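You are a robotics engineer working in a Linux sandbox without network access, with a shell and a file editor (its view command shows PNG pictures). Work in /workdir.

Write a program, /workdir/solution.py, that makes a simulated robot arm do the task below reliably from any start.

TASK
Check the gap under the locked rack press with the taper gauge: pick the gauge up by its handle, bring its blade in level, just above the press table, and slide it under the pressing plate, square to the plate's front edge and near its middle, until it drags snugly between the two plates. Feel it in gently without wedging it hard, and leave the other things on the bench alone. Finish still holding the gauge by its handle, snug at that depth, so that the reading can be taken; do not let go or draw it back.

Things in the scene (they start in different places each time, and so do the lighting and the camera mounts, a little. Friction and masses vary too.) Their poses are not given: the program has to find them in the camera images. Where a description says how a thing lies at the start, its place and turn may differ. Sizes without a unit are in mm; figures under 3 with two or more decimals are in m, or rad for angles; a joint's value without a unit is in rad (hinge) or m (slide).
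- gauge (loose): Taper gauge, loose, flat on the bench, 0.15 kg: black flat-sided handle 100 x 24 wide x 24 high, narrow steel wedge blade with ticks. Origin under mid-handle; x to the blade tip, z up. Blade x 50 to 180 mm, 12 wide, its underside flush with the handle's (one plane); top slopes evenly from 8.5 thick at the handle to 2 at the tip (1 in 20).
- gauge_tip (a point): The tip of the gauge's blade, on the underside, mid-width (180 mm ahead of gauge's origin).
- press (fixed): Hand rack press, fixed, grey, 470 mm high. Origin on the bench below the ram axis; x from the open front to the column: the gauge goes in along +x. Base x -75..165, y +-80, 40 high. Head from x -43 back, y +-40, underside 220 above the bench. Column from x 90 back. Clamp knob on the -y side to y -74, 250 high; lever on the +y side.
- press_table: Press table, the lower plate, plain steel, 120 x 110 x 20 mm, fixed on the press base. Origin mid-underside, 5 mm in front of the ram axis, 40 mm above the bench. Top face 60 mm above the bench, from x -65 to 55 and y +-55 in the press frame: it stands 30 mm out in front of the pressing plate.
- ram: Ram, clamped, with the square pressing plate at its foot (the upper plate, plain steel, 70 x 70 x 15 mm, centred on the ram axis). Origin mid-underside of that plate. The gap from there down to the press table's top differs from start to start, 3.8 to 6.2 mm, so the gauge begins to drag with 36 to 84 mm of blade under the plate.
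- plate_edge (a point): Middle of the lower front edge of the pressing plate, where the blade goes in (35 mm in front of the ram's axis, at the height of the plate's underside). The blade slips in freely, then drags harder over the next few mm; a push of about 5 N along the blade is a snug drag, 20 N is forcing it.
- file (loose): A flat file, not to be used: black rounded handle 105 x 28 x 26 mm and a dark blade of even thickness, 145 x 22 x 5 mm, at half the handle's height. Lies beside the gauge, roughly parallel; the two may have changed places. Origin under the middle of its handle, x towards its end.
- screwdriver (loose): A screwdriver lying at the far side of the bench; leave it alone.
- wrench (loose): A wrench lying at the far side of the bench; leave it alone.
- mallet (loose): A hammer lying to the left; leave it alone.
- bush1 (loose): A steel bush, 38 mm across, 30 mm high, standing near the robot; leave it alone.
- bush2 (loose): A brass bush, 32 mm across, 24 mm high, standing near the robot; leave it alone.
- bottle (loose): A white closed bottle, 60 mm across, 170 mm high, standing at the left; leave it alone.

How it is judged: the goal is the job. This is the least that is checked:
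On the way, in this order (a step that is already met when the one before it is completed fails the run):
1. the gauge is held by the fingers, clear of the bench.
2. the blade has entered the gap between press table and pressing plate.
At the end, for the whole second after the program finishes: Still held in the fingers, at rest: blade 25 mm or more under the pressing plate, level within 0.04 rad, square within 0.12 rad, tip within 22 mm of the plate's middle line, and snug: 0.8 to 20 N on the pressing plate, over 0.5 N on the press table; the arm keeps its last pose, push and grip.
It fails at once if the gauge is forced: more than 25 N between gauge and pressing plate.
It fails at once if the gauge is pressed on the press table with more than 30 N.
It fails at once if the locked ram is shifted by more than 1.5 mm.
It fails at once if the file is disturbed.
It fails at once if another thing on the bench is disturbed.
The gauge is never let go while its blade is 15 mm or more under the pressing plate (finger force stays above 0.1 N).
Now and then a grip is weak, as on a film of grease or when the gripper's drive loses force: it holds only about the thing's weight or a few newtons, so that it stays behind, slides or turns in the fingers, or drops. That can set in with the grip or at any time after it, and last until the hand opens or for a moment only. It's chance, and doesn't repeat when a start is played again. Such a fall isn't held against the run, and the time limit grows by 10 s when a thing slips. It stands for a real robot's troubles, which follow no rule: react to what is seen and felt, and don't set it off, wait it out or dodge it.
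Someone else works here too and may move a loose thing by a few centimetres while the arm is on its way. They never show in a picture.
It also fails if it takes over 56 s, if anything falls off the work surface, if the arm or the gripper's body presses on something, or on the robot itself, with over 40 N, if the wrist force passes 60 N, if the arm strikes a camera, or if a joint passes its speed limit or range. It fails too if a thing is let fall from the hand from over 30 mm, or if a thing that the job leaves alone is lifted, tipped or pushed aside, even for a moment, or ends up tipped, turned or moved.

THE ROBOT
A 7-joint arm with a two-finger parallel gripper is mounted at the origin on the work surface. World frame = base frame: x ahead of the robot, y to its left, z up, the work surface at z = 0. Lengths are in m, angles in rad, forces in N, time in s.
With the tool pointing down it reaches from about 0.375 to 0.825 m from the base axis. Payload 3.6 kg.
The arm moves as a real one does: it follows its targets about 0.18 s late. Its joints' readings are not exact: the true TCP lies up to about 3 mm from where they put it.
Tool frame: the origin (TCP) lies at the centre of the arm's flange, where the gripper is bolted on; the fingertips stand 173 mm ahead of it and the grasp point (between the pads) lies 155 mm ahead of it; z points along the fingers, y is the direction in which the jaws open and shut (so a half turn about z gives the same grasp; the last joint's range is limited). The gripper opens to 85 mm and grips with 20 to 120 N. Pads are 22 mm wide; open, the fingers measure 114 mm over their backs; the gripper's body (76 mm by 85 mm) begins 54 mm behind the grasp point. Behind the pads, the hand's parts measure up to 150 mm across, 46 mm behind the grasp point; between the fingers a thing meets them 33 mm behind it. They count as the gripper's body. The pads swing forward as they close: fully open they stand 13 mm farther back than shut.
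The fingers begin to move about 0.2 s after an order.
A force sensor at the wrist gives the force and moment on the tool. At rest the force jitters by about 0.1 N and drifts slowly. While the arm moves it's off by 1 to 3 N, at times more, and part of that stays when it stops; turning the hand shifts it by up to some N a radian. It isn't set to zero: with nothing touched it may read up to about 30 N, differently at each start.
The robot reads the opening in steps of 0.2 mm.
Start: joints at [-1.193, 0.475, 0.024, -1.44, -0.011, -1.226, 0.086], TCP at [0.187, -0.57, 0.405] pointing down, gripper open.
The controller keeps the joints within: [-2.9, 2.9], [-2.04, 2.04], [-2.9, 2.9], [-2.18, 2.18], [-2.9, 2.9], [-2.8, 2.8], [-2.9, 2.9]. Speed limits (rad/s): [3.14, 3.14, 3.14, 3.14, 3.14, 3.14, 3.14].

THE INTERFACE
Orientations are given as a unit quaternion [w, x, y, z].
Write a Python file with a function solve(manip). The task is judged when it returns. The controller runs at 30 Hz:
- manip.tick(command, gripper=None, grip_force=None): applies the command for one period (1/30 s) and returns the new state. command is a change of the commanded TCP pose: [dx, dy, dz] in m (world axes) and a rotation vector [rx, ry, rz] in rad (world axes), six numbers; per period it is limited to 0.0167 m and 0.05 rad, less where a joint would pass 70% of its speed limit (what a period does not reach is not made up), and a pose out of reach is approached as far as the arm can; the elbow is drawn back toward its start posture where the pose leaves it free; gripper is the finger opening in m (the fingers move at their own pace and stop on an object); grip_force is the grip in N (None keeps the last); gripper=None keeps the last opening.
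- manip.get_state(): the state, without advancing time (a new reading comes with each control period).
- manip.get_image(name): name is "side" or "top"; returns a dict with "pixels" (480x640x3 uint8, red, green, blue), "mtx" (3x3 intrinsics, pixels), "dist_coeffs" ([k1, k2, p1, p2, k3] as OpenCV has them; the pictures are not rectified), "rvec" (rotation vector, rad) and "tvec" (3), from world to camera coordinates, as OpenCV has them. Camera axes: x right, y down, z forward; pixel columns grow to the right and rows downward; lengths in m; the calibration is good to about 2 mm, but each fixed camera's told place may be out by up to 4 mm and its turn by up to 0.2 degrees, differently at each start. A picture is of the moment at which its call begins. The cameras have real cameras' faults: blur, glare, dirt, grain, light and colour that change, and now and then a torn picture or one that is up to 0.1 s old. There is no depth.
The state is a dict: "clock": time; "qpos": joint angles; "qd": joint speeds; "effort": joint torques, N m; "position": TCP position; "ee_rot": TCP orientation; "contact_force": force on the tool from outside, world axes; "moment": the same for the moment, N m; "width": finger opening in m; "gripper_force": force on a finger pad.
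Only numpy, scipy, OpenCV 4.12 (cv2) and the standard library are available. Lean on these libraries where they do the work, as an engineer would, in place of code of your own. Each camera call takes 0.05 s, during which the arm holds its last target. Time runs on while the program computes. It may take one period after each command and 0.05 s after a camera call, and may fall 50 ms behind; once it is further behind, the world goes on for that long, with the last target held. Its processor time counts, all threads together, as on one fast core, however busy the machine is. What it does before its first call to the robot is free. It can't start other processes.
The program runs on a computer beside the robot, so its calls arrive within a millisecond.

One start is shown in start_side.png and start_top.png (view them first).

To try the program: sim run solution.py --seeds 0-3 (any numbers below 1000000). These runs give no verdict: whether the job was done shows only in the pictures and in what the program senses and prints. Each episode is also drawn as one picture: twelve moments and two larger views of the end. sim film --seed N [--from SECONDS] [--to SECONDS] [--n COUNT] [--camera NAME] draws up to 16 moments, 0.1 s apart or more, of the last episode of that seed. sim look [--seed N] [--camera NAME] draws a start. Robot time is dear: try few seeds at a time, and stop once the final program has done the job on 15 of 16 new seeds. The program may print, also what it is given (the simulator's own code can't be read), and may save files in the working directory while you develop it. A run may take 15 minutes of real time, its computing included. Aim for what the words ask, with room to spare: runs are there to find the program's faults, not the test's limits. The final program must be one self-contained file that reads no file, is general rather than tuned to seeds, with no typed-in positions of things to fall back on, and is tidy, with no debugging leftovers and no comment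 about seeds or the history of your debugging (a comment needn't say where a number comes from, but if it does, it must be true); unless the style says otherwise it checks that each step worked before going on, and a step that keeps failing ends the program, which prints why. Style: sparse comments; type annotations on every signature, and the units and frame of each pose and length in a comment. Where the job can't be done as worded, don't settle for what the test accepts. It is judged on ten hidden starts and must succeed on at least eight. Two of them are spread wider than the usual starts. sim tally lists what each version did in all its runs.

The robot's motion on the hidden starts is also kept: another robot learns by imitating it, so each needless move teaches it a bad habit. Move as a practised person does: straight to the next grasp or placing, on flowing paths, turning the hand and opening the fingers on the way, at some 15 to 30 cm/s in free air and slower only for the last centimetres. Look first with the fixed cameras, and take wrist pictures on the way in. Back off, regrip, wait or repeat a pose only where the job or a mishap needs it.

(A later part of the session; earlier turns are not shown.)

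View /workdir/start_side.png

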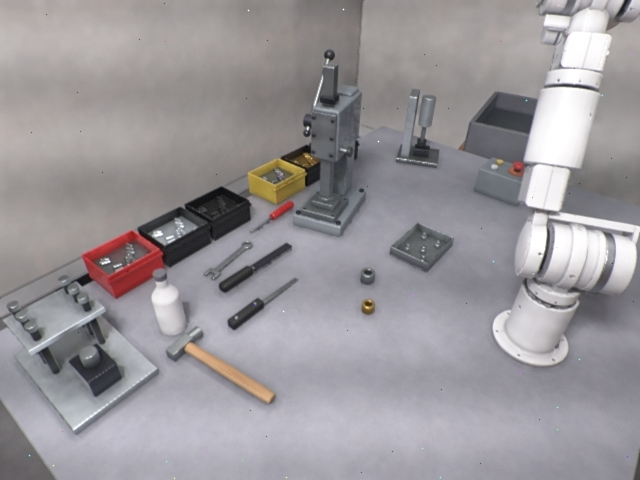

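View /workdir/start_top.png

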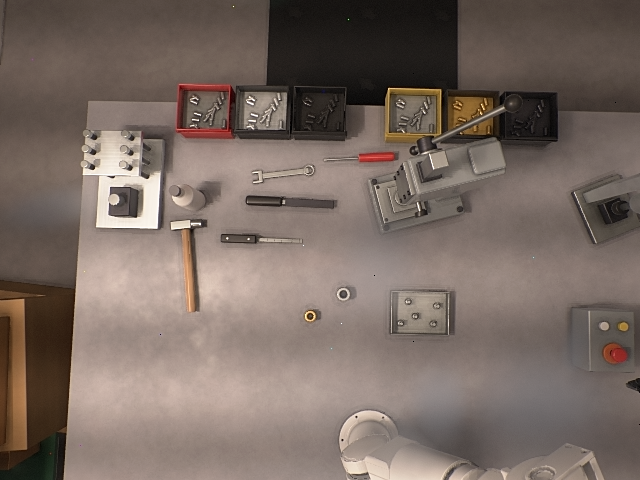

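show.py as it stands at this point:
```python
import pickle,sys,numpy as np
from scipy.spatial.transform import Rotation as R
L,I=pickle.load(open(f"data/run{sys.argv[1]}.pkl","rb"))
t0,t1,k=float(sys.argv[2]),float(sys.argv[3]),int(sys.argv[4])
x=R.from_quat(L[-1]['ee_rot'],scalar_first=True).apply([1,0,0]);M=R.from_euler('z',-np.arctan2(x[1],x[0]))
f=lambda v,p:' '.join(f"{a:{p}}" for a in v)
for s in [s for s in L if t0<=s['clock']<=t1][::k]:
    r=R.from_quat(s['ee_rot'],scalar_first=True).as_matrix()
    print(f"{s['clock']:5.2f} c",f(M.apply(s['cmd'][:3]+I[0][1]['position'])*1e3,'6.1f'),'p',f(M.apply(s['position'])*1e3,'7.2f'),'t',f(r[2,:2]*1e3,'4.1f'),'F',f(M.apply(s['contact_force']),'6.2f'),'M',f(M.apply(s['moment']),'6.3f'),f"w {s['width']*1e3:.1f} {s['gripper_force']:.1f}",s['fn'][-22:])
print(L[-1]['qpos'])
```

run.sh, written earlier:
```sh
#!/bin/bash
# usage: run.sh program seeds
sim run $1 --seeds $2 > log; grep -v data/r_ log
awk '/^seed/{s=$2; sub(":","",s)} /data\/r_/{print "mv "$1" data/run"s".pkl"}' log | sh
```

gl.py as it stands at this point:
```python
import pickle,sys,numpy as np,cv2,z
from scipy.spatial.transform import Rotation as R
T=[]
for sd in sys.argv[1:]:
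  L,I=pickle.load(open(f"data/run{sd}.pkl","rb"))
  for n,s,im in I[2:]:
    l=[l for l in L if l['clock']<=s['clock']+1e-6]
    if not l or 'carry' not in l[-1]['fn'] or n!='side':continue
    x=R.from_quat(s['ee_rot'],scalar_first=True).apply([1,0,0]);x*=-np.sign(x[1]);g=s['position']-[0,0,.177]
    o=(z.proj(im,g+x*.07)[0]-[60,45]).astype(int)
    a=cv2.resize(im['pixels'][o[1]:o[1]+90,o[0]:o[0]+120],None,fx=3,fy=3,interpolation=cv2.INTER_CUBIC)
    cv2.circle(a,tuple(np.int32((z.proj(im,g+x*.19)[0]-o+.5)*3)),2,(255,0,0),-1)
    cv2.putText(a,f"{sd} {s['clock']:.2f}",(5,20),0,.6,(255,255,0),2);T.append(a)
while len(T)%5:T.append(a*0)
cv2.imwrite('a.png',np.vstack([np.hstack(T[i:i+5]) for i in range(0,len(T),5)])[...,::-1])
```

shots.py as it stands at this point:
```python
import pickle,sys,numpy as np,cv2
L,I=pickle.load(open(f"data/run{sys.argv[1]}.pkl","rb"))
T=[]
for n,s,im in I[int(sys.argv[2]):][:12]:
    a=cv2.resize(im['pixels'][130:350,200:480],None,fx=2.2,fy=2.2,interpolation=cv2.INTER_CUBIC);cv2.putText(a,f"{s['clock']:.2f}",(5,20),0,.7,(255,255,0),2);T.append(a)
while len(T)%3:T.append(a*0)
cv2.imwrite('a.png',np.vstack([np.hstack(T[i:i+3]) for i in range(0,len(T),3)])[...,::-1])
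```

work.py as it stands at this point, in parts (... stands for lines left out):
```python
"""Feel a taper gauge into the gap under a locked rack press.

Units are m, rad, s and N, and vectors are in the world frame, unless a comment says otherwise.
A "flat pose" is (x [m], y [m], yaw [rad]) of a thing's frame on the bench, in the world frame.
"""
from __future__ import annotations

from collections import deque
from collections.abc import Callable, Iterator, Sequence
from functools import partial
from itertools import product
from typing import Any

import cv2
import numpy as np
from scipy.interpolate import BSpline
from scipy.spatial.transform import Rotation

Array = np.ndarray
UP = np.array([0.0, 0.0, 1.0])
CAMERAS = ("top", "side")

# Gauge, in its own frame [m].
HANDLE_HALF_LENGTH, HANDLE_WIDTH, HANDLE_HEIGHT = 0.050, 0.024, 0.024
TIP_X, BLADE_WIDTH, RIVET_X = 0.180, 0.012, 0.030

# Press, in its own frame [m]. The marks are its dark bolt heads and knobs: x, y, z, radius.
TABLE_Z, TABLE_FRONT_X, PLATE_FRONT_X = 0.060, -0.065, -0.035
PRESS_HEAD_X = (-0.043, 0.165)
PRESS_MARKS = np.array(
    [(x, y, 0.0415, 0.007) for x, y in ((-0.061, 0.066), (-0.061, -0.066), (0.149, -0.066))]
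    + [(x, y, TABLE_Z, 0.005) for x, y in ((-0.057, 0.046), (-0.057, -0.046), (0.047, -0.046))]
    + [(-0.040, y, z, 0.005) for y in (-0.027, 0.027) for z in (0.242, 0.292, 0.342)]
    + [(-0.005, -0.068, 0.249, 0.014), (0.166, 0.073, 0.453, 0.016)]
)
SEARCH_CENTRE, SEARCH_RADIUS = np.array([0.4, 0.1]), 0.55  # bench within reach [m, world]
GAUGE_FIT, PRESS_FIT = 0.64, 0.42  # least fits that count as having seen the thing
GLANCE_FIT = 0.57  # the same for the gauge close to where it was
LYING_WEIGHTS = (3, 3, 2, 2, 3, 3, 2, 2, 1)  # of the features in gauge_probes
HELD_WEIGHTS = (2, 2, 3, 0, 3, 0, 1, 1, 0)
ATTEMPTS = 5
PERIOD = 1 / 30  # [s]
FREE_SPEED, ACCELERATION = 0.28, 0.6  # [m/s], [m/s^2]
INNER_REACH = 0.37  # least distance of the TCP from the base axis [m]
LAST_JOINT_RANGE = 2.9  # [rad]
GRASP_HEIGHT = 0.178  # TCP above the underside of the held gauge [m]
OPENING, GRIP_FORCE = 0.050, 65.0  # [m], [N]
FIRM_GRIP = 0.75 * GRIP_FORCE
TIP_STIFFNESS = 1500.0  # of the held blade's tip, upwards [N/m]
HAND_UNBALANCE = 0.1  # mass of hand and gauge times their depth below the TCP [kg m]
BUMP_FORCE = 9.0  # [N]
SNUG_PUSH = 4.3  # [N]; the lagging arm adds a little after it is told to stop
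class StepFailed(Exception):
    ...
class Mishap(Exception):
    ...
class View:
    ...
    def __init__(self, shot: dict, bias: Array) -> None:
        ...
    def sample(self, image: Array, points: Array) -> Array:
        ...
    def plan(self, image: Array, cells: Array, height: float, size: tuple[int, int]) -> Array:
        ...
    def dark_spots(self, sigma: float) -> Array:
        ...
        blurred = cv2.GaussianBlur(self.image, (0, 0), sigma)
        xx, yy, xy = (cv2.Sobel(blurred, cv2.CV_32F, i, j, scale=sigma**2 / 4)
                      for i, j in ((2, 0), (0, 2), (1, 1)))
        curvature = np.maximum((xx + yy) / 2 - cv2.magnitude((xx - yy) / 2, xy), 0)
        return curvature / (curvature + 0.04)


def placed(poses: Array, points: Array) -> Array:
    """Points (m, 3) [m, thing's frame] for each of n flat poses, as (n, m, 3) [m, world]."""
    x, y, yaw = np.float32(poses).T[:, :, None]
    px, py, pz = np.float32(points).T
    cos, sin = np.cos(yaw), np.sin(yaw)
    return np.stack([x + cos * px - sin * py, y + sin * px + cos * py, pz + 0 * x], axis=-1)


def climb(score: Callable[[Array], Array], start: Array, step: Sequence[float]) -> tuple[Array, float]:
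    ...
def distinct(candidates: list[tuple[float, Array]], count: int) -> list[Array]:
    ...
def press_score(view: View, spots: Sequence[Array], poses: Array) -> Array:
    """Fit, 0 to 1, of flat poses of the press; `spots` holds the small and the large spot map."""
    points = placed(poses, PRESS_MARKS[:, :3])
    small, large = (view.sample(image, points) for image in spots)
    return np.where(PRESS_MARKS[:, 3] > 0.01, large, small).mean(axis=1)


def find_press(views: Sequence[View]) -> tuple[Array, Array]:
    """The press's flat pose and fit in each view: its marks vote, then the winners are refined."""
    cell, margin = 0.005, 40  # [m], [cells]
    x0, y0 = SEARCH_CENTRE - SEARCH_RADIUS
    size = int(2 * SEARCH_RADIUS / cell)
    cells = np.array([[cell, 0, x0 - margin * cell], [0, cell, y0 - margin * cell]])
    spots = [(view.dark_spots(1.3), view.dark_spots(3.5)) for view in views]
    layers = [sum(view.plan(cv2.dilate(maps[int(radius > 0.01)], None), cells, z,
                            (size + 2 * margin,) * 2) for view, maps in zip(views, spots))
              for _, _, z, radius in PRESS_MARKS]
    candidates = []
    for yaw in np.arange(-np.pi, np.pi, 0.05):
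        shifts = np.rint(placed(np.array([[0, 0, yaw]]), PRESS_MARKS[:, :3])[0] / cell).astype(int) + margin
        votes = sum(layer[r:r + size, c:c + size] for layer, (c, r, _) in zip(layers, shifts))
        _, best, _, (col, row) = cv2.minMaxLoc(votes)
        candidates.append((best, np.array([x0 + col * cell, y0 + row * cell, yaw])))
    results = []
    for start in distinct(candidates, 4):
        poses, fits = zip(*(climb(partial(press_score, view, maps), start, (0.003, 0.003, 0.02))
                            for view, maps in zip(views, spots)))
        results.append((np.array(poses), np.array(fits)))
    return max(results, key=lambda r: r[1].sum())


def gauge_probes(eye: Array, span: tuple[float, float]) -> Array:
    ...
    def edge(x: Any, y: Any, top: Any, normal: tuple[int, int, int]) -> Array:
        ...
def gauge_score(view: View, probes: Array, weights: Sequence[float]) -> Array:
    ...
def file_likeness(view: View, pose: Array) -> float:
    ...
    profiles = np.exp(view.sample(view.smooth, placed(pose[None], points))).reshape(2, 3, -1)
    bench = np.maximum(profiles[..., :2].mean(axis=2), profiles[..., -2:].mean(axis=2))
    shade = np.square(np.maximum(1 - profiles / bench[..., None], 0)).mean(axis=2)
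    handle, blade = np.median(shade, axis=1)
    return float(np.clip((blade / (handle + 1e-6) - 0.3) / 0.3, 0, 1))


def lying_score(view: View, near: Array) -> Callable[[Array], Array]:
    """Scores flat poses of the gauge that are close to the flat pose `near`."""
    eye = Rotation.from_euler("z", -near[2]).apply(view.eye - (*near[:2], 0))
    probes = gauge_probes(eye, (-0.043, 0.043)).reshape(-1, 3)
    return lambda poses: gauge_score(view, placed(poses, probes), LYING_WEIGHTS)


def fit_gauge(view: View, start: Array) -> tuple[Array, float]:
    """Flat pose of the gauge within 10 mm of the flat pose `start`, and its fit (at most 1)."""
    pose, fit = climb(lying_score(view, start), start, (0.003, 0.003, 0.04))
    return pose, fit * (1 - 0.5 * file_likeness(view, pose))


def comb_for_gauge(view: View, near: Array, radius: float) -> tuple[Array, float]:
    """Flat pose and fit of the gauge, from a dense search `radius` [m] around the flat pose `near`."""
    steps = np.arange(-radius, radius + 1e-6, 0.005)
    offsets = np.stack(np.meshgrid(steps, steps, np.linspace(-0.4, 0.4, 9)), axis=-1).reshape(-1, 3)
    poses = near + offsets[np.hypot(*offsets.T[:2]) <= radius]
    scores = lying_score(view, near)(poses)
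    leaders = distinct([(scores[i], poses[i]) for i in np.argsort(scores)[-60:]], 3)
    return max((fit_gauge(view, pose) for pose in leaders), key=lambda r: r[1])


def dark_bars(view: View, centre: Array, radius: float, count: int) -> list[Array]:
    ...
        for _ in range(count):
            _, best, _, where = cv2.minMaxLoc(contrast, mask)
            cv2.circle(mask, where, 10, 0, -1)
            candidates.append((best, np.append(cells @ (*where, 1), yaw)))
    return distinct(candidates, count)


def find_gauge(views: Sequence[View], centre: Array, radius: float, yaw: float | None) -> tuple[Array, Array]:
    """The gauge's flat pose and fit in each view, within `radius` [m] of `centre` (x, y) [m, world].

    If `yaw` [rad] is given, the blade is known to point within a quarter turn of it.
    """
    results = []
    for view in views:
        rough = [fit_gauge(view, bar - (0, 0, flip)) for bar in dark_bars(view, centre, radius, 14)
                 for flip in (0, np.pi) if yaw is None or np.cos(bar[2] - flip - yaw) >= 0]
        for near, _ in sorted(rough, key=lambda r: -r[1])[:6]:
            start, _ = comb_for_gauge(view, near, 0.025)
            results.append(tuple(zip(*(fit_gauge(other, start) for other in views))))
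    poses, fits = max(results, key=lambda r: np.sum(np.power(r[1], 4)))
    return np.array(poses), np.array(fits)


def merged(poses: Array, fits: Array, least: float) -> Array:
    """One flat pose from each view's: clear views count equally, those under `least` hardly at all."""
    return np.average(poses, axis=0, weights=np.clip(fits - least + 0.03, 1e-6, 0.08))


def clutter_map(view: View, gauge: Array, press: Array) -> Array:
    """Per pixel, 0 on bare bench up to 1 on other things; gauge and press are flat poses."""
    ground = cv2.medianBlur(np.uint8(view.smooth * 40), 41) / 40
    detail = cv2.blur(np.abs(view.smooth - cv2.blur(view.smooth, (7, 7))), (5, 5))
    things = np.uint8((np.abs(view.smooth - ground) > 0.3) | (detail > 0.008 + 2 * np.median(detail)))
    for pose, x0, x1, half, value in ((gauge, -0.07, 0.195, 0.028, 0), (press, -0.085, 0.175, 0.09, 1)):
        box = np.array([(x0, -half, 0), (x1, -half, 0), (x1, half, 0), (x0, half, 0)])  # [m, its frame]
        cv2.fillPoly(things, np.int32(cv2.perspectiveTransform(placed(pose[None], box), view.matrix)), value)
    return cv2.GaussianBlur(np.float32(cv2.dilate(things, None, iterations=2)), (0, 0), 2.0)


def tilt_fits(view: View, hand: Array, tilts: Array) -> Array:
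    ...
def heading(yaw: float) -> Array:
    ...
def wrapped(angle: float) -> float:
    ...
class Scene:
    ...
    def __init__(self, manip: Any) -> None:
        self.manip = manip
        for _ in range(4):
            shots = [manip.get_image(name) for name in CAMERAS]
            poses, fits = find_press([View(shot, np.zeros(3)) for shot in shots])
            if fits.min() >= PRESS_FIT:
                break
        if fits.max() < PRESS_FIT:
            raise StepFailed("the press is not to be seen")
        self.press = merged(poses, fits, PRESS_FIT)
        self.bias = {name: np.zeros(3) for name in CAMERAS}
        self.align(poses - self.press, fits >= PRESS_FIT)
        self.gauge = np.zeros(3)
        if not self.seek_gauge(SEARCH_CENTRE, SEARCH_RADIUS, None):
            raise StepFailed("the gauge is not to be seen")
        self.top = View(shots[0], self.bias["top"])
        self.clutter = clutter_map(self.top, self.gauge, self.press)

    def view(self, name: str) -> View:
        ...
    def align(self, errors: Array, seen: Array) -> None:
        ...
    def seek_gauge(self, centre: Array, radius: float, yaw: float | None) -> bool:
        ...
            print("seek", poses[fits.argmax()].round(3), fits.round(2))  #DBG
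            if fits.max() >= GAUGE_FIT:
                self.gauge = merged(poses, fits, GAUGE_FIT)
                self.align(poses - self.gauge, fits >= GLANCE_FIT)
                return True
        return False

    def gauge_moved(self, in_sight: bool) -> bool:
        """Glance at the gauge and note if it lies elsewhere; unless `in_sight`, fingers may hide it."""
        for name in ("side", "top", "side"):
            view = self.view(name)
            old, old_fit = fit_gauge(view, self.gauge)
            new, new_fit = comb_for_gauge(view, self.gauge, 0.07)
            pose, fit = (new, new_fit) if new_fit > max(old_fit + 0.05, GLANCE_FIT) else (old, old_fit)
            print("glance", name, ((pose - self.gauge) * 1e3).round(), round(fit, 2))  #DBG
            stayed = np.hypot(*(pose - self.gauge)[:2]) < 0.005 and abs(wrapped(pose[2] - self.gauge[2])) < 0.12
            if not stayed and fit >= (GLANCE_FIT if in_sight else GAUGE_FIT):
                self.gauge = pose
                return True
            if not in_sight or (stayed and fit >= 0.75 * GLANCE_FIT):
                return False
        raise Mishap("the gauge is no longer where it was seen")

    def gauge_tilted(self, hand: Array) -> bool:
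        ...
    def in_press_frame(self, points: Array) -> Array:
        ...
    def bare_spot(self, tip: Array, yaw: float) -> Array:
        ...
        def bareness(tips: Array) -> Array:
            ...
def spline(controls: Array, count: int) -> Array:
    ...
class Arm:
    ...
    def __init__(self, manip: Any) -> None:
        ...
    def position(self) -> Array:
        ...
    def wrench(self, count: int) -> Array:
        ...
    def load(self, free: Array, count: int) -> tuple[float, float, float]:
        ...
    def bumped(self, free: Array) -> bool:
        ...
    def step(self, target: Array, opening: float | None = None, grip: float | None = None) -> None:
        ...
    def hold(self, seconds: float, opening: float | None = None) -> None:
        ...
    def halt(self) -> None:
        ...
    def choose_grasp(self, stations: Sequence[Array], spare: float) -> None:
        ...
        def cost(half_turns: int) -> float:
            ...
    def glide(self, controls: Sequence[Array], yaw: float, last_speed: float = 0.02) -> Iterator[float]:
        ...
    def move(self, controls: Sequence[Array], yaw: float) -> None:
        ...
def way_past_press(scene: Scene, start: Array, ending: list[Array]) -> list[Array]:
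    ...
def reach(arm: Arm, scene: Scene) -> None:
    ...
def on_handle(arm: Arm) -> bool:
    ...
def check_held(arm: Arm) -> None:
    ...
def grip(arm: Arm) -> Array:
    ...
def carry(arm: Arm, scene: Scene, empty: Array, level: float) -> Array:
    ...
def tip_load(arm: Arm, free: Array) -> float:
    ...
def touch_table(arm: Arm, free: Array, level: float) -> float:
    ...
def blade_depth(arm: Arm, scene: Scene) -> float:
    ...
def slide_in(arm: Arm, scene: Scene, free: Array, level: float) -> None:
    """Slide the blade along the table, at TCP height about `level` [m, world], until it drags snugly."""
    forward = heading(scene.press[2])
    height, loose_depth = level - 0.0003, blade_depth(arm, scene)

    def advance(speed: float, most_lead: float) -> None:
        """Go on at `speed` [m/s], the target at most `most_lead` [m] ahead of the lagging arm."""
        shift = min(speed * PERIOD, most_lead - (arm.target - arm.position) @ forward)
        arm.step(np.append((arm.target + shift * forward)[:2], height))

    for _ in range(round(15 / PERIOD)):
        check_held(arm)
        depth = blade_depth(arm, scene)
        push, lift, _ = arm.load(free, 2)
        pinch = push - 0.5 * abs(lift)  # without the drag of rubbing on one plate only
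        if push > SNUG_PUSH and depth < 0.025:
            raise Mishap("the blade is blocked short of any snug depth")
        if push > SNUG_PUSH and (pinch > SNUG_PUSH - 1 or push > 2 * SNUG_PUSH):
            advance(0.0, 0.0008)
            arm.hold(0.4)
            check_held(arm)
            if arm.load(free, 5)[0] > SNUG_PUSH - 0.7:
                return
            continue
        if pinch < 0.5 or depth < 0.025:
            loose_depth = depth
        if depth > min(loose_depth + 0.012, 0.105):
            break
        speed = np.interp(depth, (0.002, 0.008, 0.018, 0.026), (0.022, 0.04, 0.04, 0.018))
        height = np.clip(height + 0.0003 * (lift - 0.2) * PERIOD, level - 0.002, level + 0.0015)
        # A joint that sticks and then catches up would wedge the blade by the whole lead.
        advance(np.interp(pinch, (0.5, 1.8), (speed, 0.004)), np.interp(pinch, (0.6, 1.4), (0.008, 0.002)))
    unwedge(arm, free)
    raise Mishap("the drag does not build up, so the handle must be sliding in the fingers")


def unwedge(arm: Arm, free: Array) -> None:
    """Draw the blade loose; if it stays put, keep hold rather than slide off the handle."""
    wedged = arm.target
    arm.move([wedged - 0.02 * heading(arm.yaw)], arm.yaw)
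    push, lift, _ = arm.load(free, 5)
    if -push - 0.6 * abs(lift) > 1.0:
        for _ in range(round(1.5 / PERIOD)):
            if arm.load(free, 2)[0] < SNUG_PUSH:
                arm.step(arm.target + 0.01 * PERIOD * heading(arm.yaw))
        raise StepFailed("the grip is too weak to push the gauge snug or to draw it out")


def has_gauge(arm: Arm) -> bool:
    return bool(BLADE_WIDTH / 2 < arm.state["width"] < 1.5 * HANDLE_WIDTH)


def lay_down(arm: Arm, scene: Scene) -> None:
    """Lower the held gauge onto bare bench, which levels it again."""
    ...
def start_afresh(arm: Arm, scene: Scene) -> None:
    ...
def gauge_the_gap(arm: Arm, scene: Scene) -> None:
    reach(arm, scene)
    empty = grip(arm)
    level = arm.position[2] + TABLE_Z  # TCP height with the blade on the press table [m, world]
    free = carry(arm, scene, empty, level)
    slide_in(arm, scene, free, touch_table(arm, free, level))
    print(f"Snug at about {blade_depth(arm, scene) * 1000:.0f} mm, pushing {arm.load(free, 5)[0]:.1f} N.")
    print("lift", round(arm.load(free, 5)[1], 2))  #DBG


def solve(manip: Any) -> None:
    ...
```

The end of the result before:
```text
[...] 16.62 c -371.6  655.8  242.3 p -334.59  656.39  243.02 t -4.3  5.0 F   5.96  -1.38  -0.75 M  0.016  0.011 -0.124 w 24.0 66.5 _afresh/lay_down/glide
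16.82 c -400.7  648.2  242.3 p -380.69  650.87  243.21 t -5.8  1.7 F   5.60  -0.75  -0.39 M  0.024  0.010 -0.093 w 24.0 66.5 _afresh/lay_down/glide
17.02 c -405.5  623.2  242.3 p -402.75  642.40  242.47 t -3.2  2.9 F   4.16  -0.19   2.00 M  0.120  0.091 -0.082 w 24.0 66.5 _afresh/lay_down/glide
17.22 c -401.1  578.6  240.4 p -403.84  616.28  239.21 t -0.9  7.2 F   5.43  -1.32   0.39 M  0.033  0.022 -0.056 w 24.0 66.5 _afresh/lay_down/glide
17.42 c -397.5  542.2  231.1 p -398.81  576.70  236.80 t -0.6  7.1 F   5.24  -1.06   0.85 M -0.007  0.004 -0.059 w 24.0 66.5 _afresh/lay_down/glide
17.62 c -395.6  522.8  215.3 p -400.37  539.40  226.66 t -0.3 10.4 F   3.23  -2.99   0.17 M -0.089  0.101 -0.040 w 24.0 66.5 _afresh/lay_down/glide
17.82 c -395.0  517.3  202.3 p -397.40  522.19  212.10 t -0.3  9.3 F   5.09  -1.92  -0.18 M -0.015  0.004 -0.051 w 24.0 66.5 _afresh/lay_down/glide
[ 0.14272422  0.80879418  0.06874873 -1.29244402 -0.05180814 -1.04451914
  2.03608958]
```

```bash
cd /workdir; python3 show.py 16 11.5 17 5 | cut -c1-150; python3 show.py 16 20.9 22 2 | cut -c1-150; cp data/run16.pkl data/run16b.pkl; cp data/run18.pkl data/run18b.pkl; python3 - <<'E'
import pickle,numpy as np,cv2
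T=[]
for sd in 16,18:
  L,I=pickle.load(open(f"data/run{sd}.pkl","rb"))
  for n,s,im in [i for i in I if i[1]['clock']>16][:3]:
        a=cv2.resize(im['pixels'][130:310,200:440],None,fx=2.5,fy=2.5,interpolation=cv2.INTER_CUBIC);cv2.putText(a,f"{s['clock']:.2f}",(5,20),0,.7,(255,255,0),2);T.append(a)
cv2.imwrite('a.png',np.vstack([np.hstack(T[i:i+3]) for i in range(0,len(T),3)])[...,::-1])
E
```

View /workdir/a.png

View /workdir/pics/film_36_16.png

```text
11.53 c  -54.8  607.6  238.0 p  -56.95  607.32  238.28 t -1.4  4.6 F   1.02   3.00   3.13 M  0.060  0.040 -0.051 w 24.0 66.5 e_gap/slide_in/advance
11.69 c  -51.9  607.1  238.1 p  -54.79  606.70  238.36 t -1.4  4.6 F   1.00   2.70   2.79 M  0.059  0.031 -0.048 w 24.0 66.5 e_gap/slide_in/advance
11.86 c  -48.9  606.5  238.1 p  -52.10  606.13  238.45 t -1.4  4.6 F   1.40   2.87   3.39 M  0.059  0.021 -0.036 w 24.0 66.5 e_gap/slide_in/advance
12.03 c  -46.0  606.0  238.2 p  -49.19  605.58  238.52 t -1.4  4.6 F   0.44   2.60   3.33 M  0.048  0.051 -0.052 w 24.0 66.5 e_gap/slide_in/advance
12.19 c  -43.0  605.4  238.3 p  -46.21  605.04  238.62 t -1.4  4.6 F   0.50   2.53   3.52 M  0.064  0.054 -0.050 w 24.0 66.5 e_gap/slide_in/advance
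12.36 c  -40.1  604.9  238.4 p  -43.24  604.50  238.71 t -1.4  4.6 F   1.01   2.43   3.33 M  0.048  0.036 -0.043 w 24.0 66.5 e_gap/slide_in/advance
12.53 c  -37.1  604.3  238.5 p  -40.28  603.96  238.82 t -1.4  4.6 F   1.02   2.82   3.39 M  0.070  0.043 -0.047 w 24.0 66.5 e_gap/slide_in/advance
12.69 c  -34.2  603.8  238.6 p  -37.32  603.42  238.92 t -1.4  4.6 F   0.99   2.89   3.04 M  0.073  0.038 -0.057 w 24.0 66.5 e_gap/slide_in/advance
12.86 c  -31.2  603.3  238.7 p  -34.37  602.87  239.00 t -1.4  4.6 F   0.89   2.79   3.32 M  0.066  0.033 -0.047 w 24.0 66.5 e_gap/slide_in/advance
13.03 c  -28.3  602.7  238.8 p  -31.42  602.33  239.08 t -1.4  4.6 F   1.20   2.23   3.14 M  0.066  0.028 -0.040 w 24.0 66.5 e_gap/slide_in/advance
13.19 c  -25.3  602.2  238.9 p  -28.47  601.79  239.17 t -1.4  4.6 F   1.35   2.69   3.77 M  0.066  0.040 -0.050 w 24.0 66.5 e_gap/slide_in/advance
13.36 c  -22.4  601.6  238.9 p  -25.53  601.24  239.26 t -1.4  4.6 F   0.79   2.68   3.36 M  0.070  0.044 -0.051 w 24.0 66.5 e_gap/slide_in/advance
13.53 c  -19.4  601.1  238.9 p  -22.57  600.70  239.30 t -1.4  4.6 F   0.93   3.16   3.61 M  0.072  0.037 -0.058 w 24.0 66.5 e_gap/slide_in/advance
13.69 c  -16.5  600.5  238.9 p  -19.62  600.16  239.30 t -1.4  4.6 F   1.27   2.70   3.35 M  0.069  0.037 -0.039 w 24.0 66.5 e_gap/slide_in/advance
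13.86 c  -13.5  600.0  238.9 p  -16.67  599.62  239.31 t -1.4  4.6 F   0.95   2.58   3.38 M  0.060  0.035 -0.054 w 24.0 66.5 e_gap/slide_in/advance
14.03 c  -10.6  599.5  238.9 p  -13.72  599.07  239.31 t -1.4  4.6 F   0.94   2.71   3.39 M  0.062  0.028 -0.049 w 24.0 66.5 e_gap/slide_in/advance
14.19 c   -7.6  598.9  238.9 p  -10.77  598.53  239.31 t -1.4  4.6 F   0.62   2.80   3.45 M  0.049  0.041 -0.042 w 24.0 66.5 e_gap/slide_in/advance
14.36 c   -4.7  598.4  238.9 p   -7.82  597.98  239.31 t -1.4  4.6 F   0.59   2.27   3.31 M  0.066  0.038 -0.048 w 24.0 66.5 e_gap/slide_in/advance
14.53 c   -1.7  597.8  238.9 p   -4.88  597.44  239.31 t -1.4  4.6 F   0.52   2.36   2.96 M  0.057  0.042 -0.044 w 24.0 66.5 e_gap/slide_in/advance
14.69 c    1.2  597.3  238.9 p   -1.92  596.90  239.31 t -1.4  4.6 F   0.68   2.32   3.19 M  0.057  0.057 -0.040 w 24.0 66.5 e_gap/slide_in/advance
14.86 c    4.2  596.7  238.9 p    1.03  596.36  239.31 t -1.4  4.6 F   0.99   2.75   3.55 M  0.065  0.045 -0.047 w 24.0 66.5 e_gap/slide_in/advance
15.03 c    7.1  596.2  238.9 p    3.98  595.81  239.31 t -1.4  4.6 F   0.79   2.79   3.14 M  0.079  0.038 -0.058 w 24.0 66.5 e_gap/slide_in/advance
15.19 c    8.3  596.0  238.9 p    6.93  595.27  239.31 t -1.4  4.6 F   0.68   2.67   3.31 M  0.077  0.037 -0.050 w 24.0 66.5 _in/unwedge/move/glide
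15.36 c   -4.4  598.3  238.9 p    8.18  595.07  239.37 t -0.9  4.5 F   1.69   2.89   3.42 M  0.076 -0.022 -0.040 w 24.0 66.5 _in/unwedge/move/glide
15.53 c  -10.2  599.4  238.9 p   -1.82  595.84  240.16 t -1.0  4.3 F   1.18   2.76   3.72 M  0.057  0.030 -0.047 w 24.0 66.5 e_in/unwedge/move/hold
15.69 c   -4.0  596.3  240.5 p  -11.72  597.00  241.14 t -2.6  2.3 F  -2.01   1.92   3.33 M  0.026  0.250 -0.035 w 24.0 66.5 start_afresh/halt/hold
15.86 c   -6.0  596.7  240.5 p   -6.02  597.09  241.12 t -2.4  1.9 F   0.73   2.97   3.49 M  0.057  0.026 -0.041 w 24.0 66.5 _afresh/lay_down/glide
16.02 c  -22.4  599.7  240.5 p   -5.37  596.45  240.91 t -1.1  4.5 F   1.69   2.31   2.99 M  0.054 -0.013 -0.036 w 24.0 66.5 _afresh/lay_down/glide
16.19 c  -55.2  605.8  240.5 p  -21.35  597.57  241.50 t  0.2  8.3 F   1.50   2.32   3.93 M  0.064  0.011 -0.053 w 24.0 66.5 _afresh/lay_down/glide
16.36 c  -96.0  613.3  240.5 p  -54.37  604.24  241.50 t -1.5  7.0 F   1.58   2.95   3.18 M  0.066  0.018 -0.042 w 24.0 66.5 _afresh/lay_down/glide
16.52 c -128.8  619.3  240.5 p  -93.25  611.18  241.38 t -1.8  6.9 F   1.63   3.67   3.52 M  0.068  0.022 -0.040 w 24.0 66.5 _afresh/lay_down/glide
16.69 c -153.2  623.8  240.5 p -130.81  616.53  241.31 t -3.4  4.6 F  -0.68   2.50   3.55 M  0.040  0.169 -0.057 w 24.0 66.5 _afresh/lay_down/glide
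16.86 c -169.0  626.6  240.5 p -153.20  621.73  241.12 t -2.3  3.9 F   1.38   2.76   3.49 M  0.055  0.047 -0.034 w 24.0 66.5 _afresh/lay_down/glide
[ 0.23957431  0.72167221  0.05708792 -1.53936718 -0.04774789 -0.8854796
  1.8037717 ]
20.97 c  -85.6  629.4  241.1 p  -95.36  629.50  266.48 t -4.3 -1.4 F   1.42   3.64   2.70 M  0.075  0.040 -0.058 w 50.0 0.0 ge_the_gap/reach/glide
21.03 c  -82.8  629.5  229.9 p  -84.68  629.38  259.33 t  0.8  0.2 F   2.36   2.82   3.93 M  0.044 -0.062 -0.035 w 50.0 0.0 ge_the_gap/reach/glide
21.10 c  -81.3  629.5  219.7 p  -81.28  629.42  250.82 t -1.1  0.5 F   1.95   3.24   3.54 M  0.055 -0.038 -0.048 w 50.0 0.0 ge_the_gap/reach/glide
21.17 c  -80.5  629.5  210.9 p  -80.55  629.47  241.12 t -3.2 -0.4 F   0.28   2.59   3.86 M  0.051  0.024 -0.030 w 50.0 0.0 ge_the_gap/reach/glide
21.23 c  -80.1  629.5  203.4 p  -79.28  629.48  231.31 t -2.9 -0.4 F   0.55   2.75   3.25 M  0.058  0.037 -0.029 w 50.0 0.0 ge_the_gap/reach/glide
21.30 c  -80.0  629.6  197.3 p  -77.93  629.46  221.29 t -2.5  0.6 F   1.61   2.43   2.65 M  0.051  0.017 -0.028 w 50.0 0.0 ge_the_gap/reach/glide
21.37 c  -78.4  629.4  209.6 p  -78.06  629.45  217.54 t -0.0  3.6 F  -3.35 -13.87  74.35 M -5.179  0.358 -0.297 w 50.0 34.6 start_afresh/halt
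[ 0.23957431  0.72167221  0.05708792 -1.53936718 -0.04774789 -0.8854796
  1.8037717 ]
```

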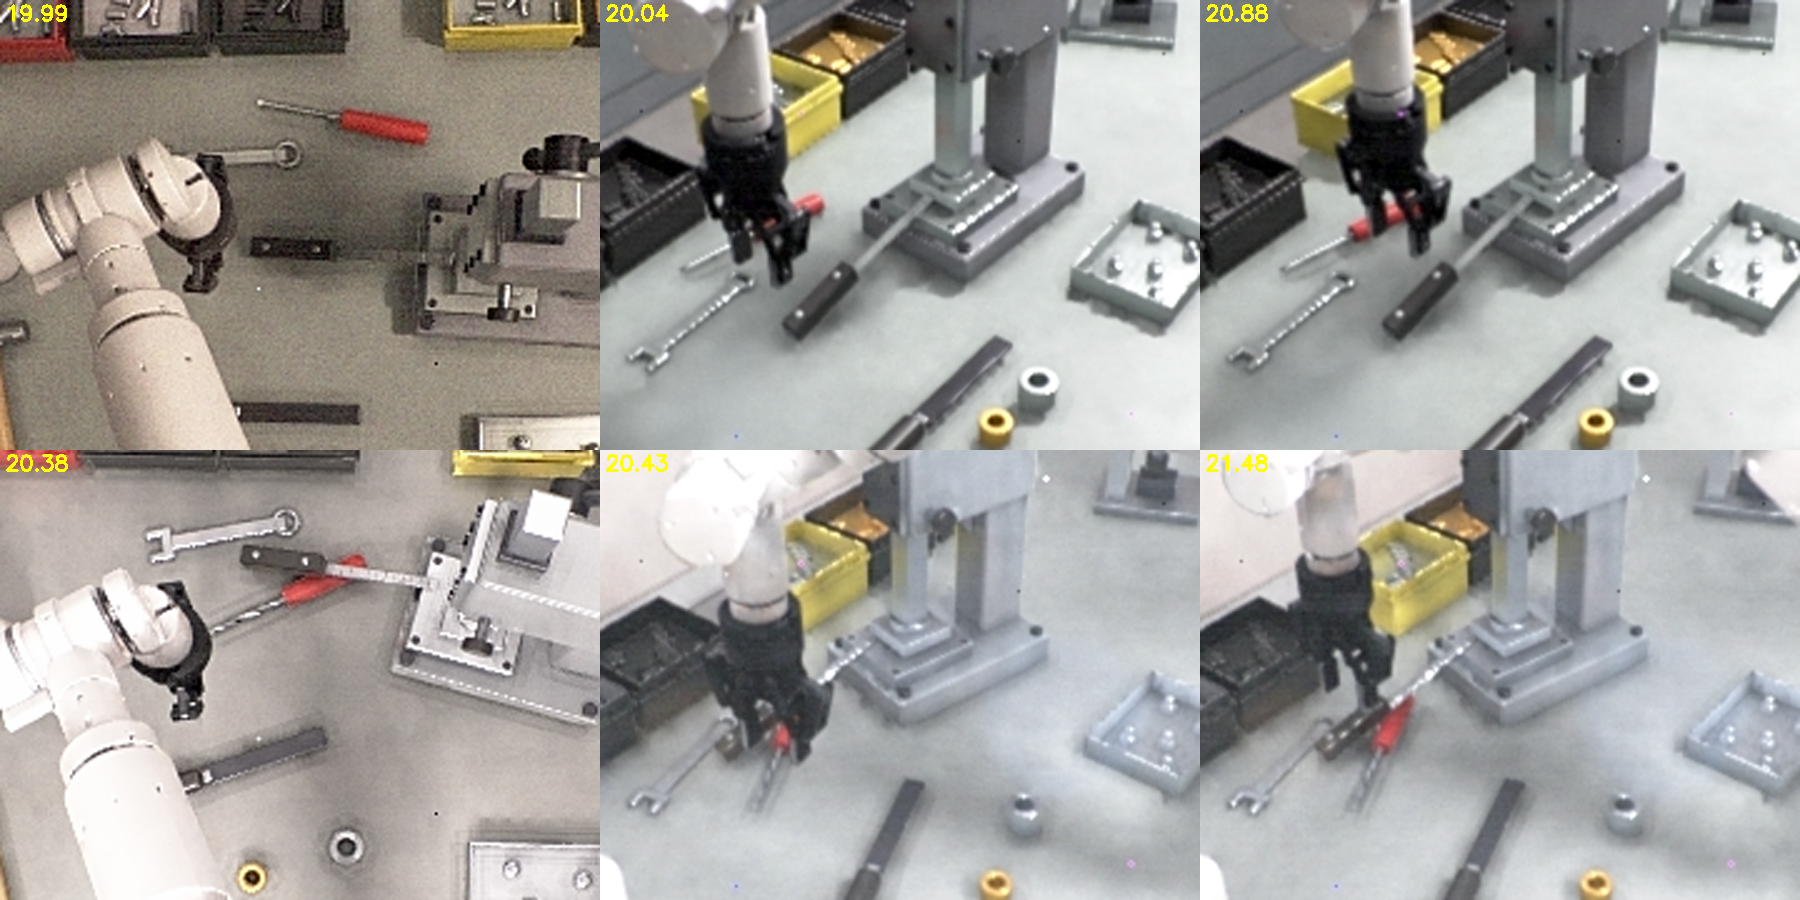

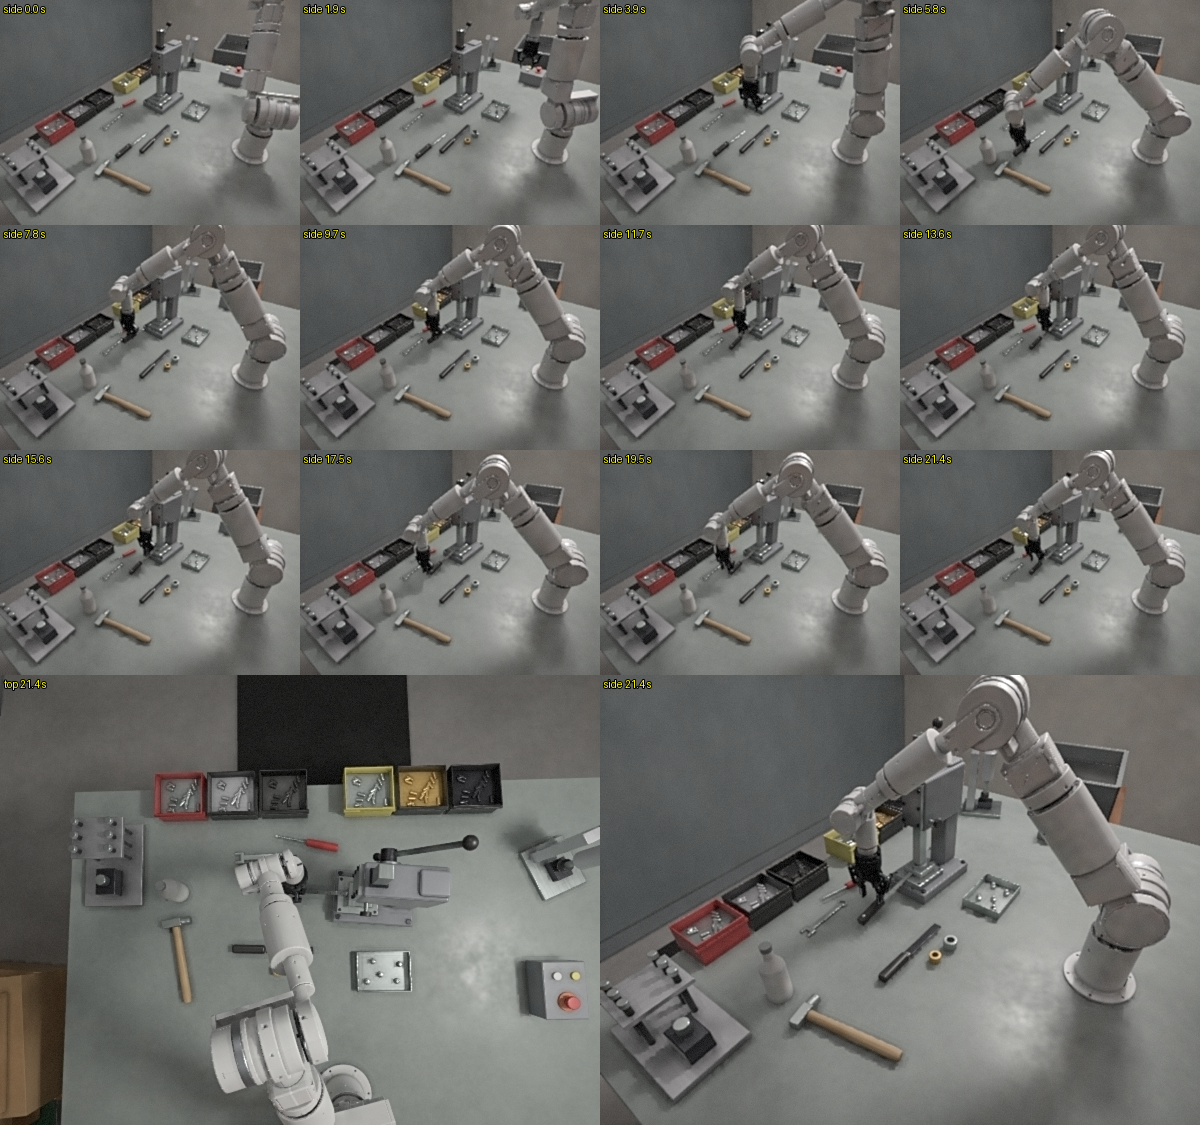

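```bash
cd /workdir; python3 - <<'E'
s=open('work.py').read()
def rep(a,b):
    global s
    assert s.count(a)==1,(a,s.count(a)); s=s.replace(a,b)
rep('''in the world frame.
"""''','''in the world frame.
The gauge's "rise" [rad] is how far it is tipped up about its tail when its blade lies on the press.
"""''')
rep("def lying_score(view: View, near: Array)","def lying_score(view: View, near: Array, rise: float)")
rep('''(-0.043, 0.043)).reshape(-1, 3)
''','''(-0.043, 0.043)).reshape(-1, 3)
    tail = (-HANDLE_HALF_LENGTH, 0, 0)
    probes = Rotation.from_euler("y", -rise).apply(probes - tail) + tail
''')
rep("def fit_gauge(view: View, start: Array)","def fit_gauge(view: View, start: Array, rise: float = 0.0)")
rep("lying_score(view, start), start","lying_score(view, start, rise), start")
rep("near: Array, radius: float) ->","near: Array, radius: float, rise: float) ->")
rep("lying_score(view, near)(poses)","lying_score(view, near, rise)(poses)")
rep("fit_gauge(view, pose) for pose in leaders","fit_gauge(view, pose, rise) for pose in leaders")
a=s.index("def find_gauge");b=s.index("def merged")
s=s[:a]+'''def sight_gauge(views: Sequence[View], leader: View, near: Array, rise: float) -> Sighting:
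    """The gauge as the view `leader` finds it around the flat pose `near`, refitted in every view."""
    start, _ = comb_for_gauge(leader, near, 0.03, rise)
    poses, fits = zip(*(fit_gauge(view, start, rise) for view in views))
    return Sighting(np.array(poses), np.array(fits), rise)


def find_gauge(views: Sequence[View], centre: Array, radius: float, yaw: float | None) -> Sighting:
    """The likeliest flat-lying gauge within `radius` [m] of `centre` (x, y) [m, world].

    If `yaw` [rad] is given, the blade is known to point within a quarter turn of it.
    """
    sightings = []
    for view in views:
        rough = [fit_gauge(view, bar - (0, 0, flip)) for bar in dark_bars(view, centre, radius, 14)
                 for flip in (0, np.pi) if yaw is None or np.cos(bar[2] - flip - yaw) >= 0]
        rough.sort(key=lambda r: -r[1])
        sightings += [sight_gauge(views, view, near, 0.0) for near, _ in rough[:6]]
    return max(sightings, key=Sighting.merit)


'''+s[s.index("def clutter_map"):]
rep('''def placed(''','''class Sighting(NamedTuple):
    """A thing's flat pose and fit in each view."""

    poses: Array
    fits: Array
    rise: float = 0.0

    def merit(self) -> float:
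        return float(np.sum(self.fits**4))

    def merged(self, least: float) -> Array:
        """One flat pose: clear views count equally, those that fit under `least` hardly at all."""
        least = min(least, self.fits.max())
        return np.average(self.poses, axis=0, weights=np.clip(self.fits - least + 0.03, 0, 0.08))


def placed(''')
rep("import Any","import Any, NamedTuple")
rep('''def find_press(views: Sequence[View]) -> tuple[Array, Array]:
    """The press's flat pose and fit in each view: its marks vote, then the winners are refined."""''','''def find_press(views: Sequence[View]) -> Sighting:
    """The press's marks vote for its flat pose; each view then refines the winners."""''')
rep('''results.append((np.array(poses), np.array(fits)))
    return max(results, key=lambda r: r[1].sum())''','''results.append(Sighting(np.array(poses), np.array(fits)))
    return max(results, key=Sighting.merit)''')
a=s.index("            poses, fits = find_press(");b=s.index("    def gauge_moved")
s=s[:a]+'''            press = find_press([View(shot, np.zeros(3)) for shot in shots])
            print("press", press.fits.round(2), press.poses[0].round(3))  #DBG
            if press.fits.min() >= PRESS_FIT:
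                break
        if press.fits.max() < PRESS_FIT:
            raise StepFailed("the press is not to be seen")
        self.bias = {name: np.zeros(3) for name in CAMERAS}
        self.press = self.agree_on(press, PRESS_FIT)
        self.gauge, self.rise = np.zeros(3), 0.0
        if not self.seek_gauge(SEARCH_CENTRE, SEARCH_RADIUS, None):
            raise StepFailed("the gauge is not to be seen")
        self.top = View(shots[0], self.bias["top"])
        self.clutter = clutter_map(self.top, self.gauge, self.press)

    def view(self, name: str) -> View:
        return View(self.manip.get_image(name), self.bias[name])

    def agree_on(self, sighting: Sighting, least: float) -> Array:
        """Merge into one flat pose and shift the cameras to it, so that either can be used alone."""
        agreed = sighting.merged(least)
        for name, pose, fit in zip(CAMERAS, sighting.poses, sighting.fits):
            if fit >= least:
                self.bias[name][:2] += (pose - agreed)[:2]
        return agreed

    def seek_gauge(self, centre: Array, radius: float, yaw: float | None) -> bool:
        """Look for the gauge within `radius` [m] of `centre` [m, world], about at `yaw` [rad]."""
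        for _ in range(3):
            views = [self.view(name) for name in CAMERAS]
            gauge = find_gauge(views, centre, radius, yaw)
            flat = gauge.merged(GAUGE_FIT)
            x, y, _ = self.in_press_frame(flat * (1, 1, 0) + TIP_X * heading(flat[2]))
            if x > BASE_FRONT_X - 0.005 and abs(y) < BASE_HALF_WIDTH + 0.02:
                # It may be propped on the base or on the table, which only both views together can tell.
                propped = [sight_gauge(views, view, flat, rise) for view in views for rise in (0.18, 0.29)]
                gauge = max([gauge, *propped], key=Sighting.merit)
                print("propped", gauge.rise, gauge.fits.round(2))  #DBG
                if gauge.fits.min() < GLANCE_FIT:
                    continue
            print("seek", gauge.merged(GAUGE_FIT).round(3), gauge.fits.round(2))  #DBG
            if gauge.fits.max() >= GAUGE_FIT:
                self.gauge, self.rise = self.agree_on(gauge, GAUGE_FIT), gauge.rise
                return True
        return False

'''+s[b:]
rep("fit_gauge(view, self.gauge)","fit_gauge(view, self.gauge, self.rise)")
rep("self.gauge, 0.07)","self.gauge, 0.07, self.rise)")
rep("PRESS_HEAD_X =","BASE_FRONT_X, BASE_HALF_WIDTH = -0.075, 0.080\nPRESS_HEAD_X =")
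rep('''    empty = grip(arm)
''','''    empty = grip(arm)
    if scene.rise:
        arm.move([arm.target + 0.05 * UP], arm.yaw)
        raise Mishap("the gauge lay propped on the press, so it is held aslant")
''')
a=s.index("def unwedge");b=s.index("def has_gauge")
s=s[:a]+'''def withdraw(arm: Arm, scene: Scene, free: Array) -> None:
    """Ease the blade out of the gap; if it stays put, keep hold rather than slide off the handle."""
    forward, deepest = heading(scene.press[2]), blade_depth(arm, scene)
    for _ in range(round((deepest + 0.015) / (0.035 * PERIOD))):
        arm.step(arm.target - 0.035 * PERIOD * forward)
        check_held(arm)
        push, lift, _ = arm.load(free, 8)
        if blade_depth(arm, scene) < deepest - 0.025 and -push - 0.8 * abs(lift) > 1.2:
            while blade_depth(arm, scene) < deepest and arm.load(free, 2)[0] < SNUG_PUSH:
                arm.step(arm.target + 0.01 * PERIOD * forward)
            raise StepFailed("the grip is too weak to push the gauge snug or to draw it out")


'''+s[b:]
rep('''    unwedge(arm, free)
    raise Mishap("the drag does not build up, so the handle must be sliding in the fingers")''','''    withdraw(arm, scene, free)
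    raise Mishap("the blade was blocked, or the handle slid in the fingers")''')
rep('''            raise Mishap("the blade is blocked short of any snug depth")''','''            break''')
open('work.py','w').write(s)
E
python3 - <<'E'
import pickle
from work import *
for sd in '16b','18b':
    L,I=pickle.load(open(f"data/run{sd}.pkl","rb"))
    class M:
        k=0
        def get_image(s,n): return I[s.k+(n=='side')][2]
    m=M();sc=Scene(m);m.k=[i for i,x in enumerate(I) if x[1]['clock']>16][0]
    print(sc.seek_gauge(I[m.k][1]['position'][:2],.2,-1.55),sc.gauge,sc.rise)
E
t(){ cat work.py logtail.py > dev.py; echo "FAULT=$2" >> dev.py; ./run.sh dev.py $1; }
t 19 "('touch_table',1,8,0.026)"; t 20 "('carry',4,8,0.02399);HIDE=True"
```

```text
press [0.65 0.65] [ 0.578 -0.065 -1.688]
seek [ 0.506  0.365 -1.635] [0.75 0.71]
propped 0.29 [0.77 0.65]
seek [ 0.608  0.14  -1.69 ] [0.77 0.65]
True [ 0.60760624  0.14001486 -1.69004106] 0.29
press [0.63 0.55] [ 0.668 -0.049 -1.812]
seek [ 0.574  0.32  -1.381] [0.93 0.88]
propped 0.29 [0.83 0.53]
propped 0.29 [0.83 0.53]
propped 0.29 [0.83 0.53]
False [ 0.57419949  0.32038628 -1.38099694] 0.0
seed 19: ran (25.2 s, 0.6 s of it while the program computed)
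  peaks (forces smoothed over 0.04 s; joint_speed as a share of its limit): {'wrist_N': 6.24, 'joint_speed': 0.33}
  printed:
    press [0.53 0.57] [ 0.566 -0.079 -1.85 ]
    seek [ 0.653  0.196 -1.837] [0.88 0.85]
    room 0.18 0.376
    glance side [ 1.  0. 20.] 0.84
    glance side [ 1.  0. 20.] 0.86
      t 6.25 due True hang 0.003 tilt [0.81 0.77 0.73 0.7  0.53 0.51 0.4  0.22 0.24]
      t 6.53 due True hang -0.003 tilt [0.78 0.75 0.7  0.64 0.47 0.45 0.36 0.22 0.26]
    FAULT on 7.65
    Mishap at 8.2 s: the handle is not between the fingers.
    propped 0.29 [0.73 0.83]
    seek [ 0.634  0.129 -1.802] [0.73 0.83]
    glance side [0. 0. 0.] 0.83
    Mishap at 12.1 s: the gauge lay propped on the press, so it is held aslant.
    lay [ 0.656  0.201 -1.862]
    seek [ 0.658  0.201 -1.872] [0.68 0.86]
    glance side [ 0.  0. -8.] 0.86
      t 18.40 due True hang 0.000 tilt [0.82 0.78 0.71 0.67 0.54 0.5  0.39 0.26 0.22]
      t 18.68 due True hang 0.013 tilt [0.84 0.79 0.76 0.74 0.51 0.44 0.35 0.23 0.21]
    touch 0.0
    Snug at about 50 mm, pushing 5.1 N.
    lift -0.64
seed 19 drawn, picture: /workdir/pics/film_38_19.png
1 run
seed 20: ran (14.16 s, 0.26 s of it while the program computed)
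  peaks (forces smoothed over 0.04 s; joint_speed as a share of its limit): {'wrist_N': 6.93, 'joint_speed': 0.39}; upsets: ['gauge was moved 26 mm at 3.8 s']
  printed:
    press [0.64 0.73] [ 0.536 -0.094 -1.568]
    seek [ 0.564  0.363 -1.585] [0.89 0.85]
    room 0.165 0.375
    glance side [-21.  14. -12.] 0.85
    glance side [-1.  0.  0.] 0.85
    FAULT on 6.2583
      t 6.72 due True hang 0.016 tilt [0.78 0.69 0.59 0.53 0.47 0.45 0.39 0.32 0.22]
      t 7.38 due True hang 0.011 tilt [0.82 0.7  0.63 0.55 0.49 0.45 0.36 0.25 0.27]
    touch 0.07
    Snug at about 54 mm, pushing 6.2 N.
    lift -0.95
seed 20 drawn, picture: /workdir/pics/film_39_20.png
1 run
```

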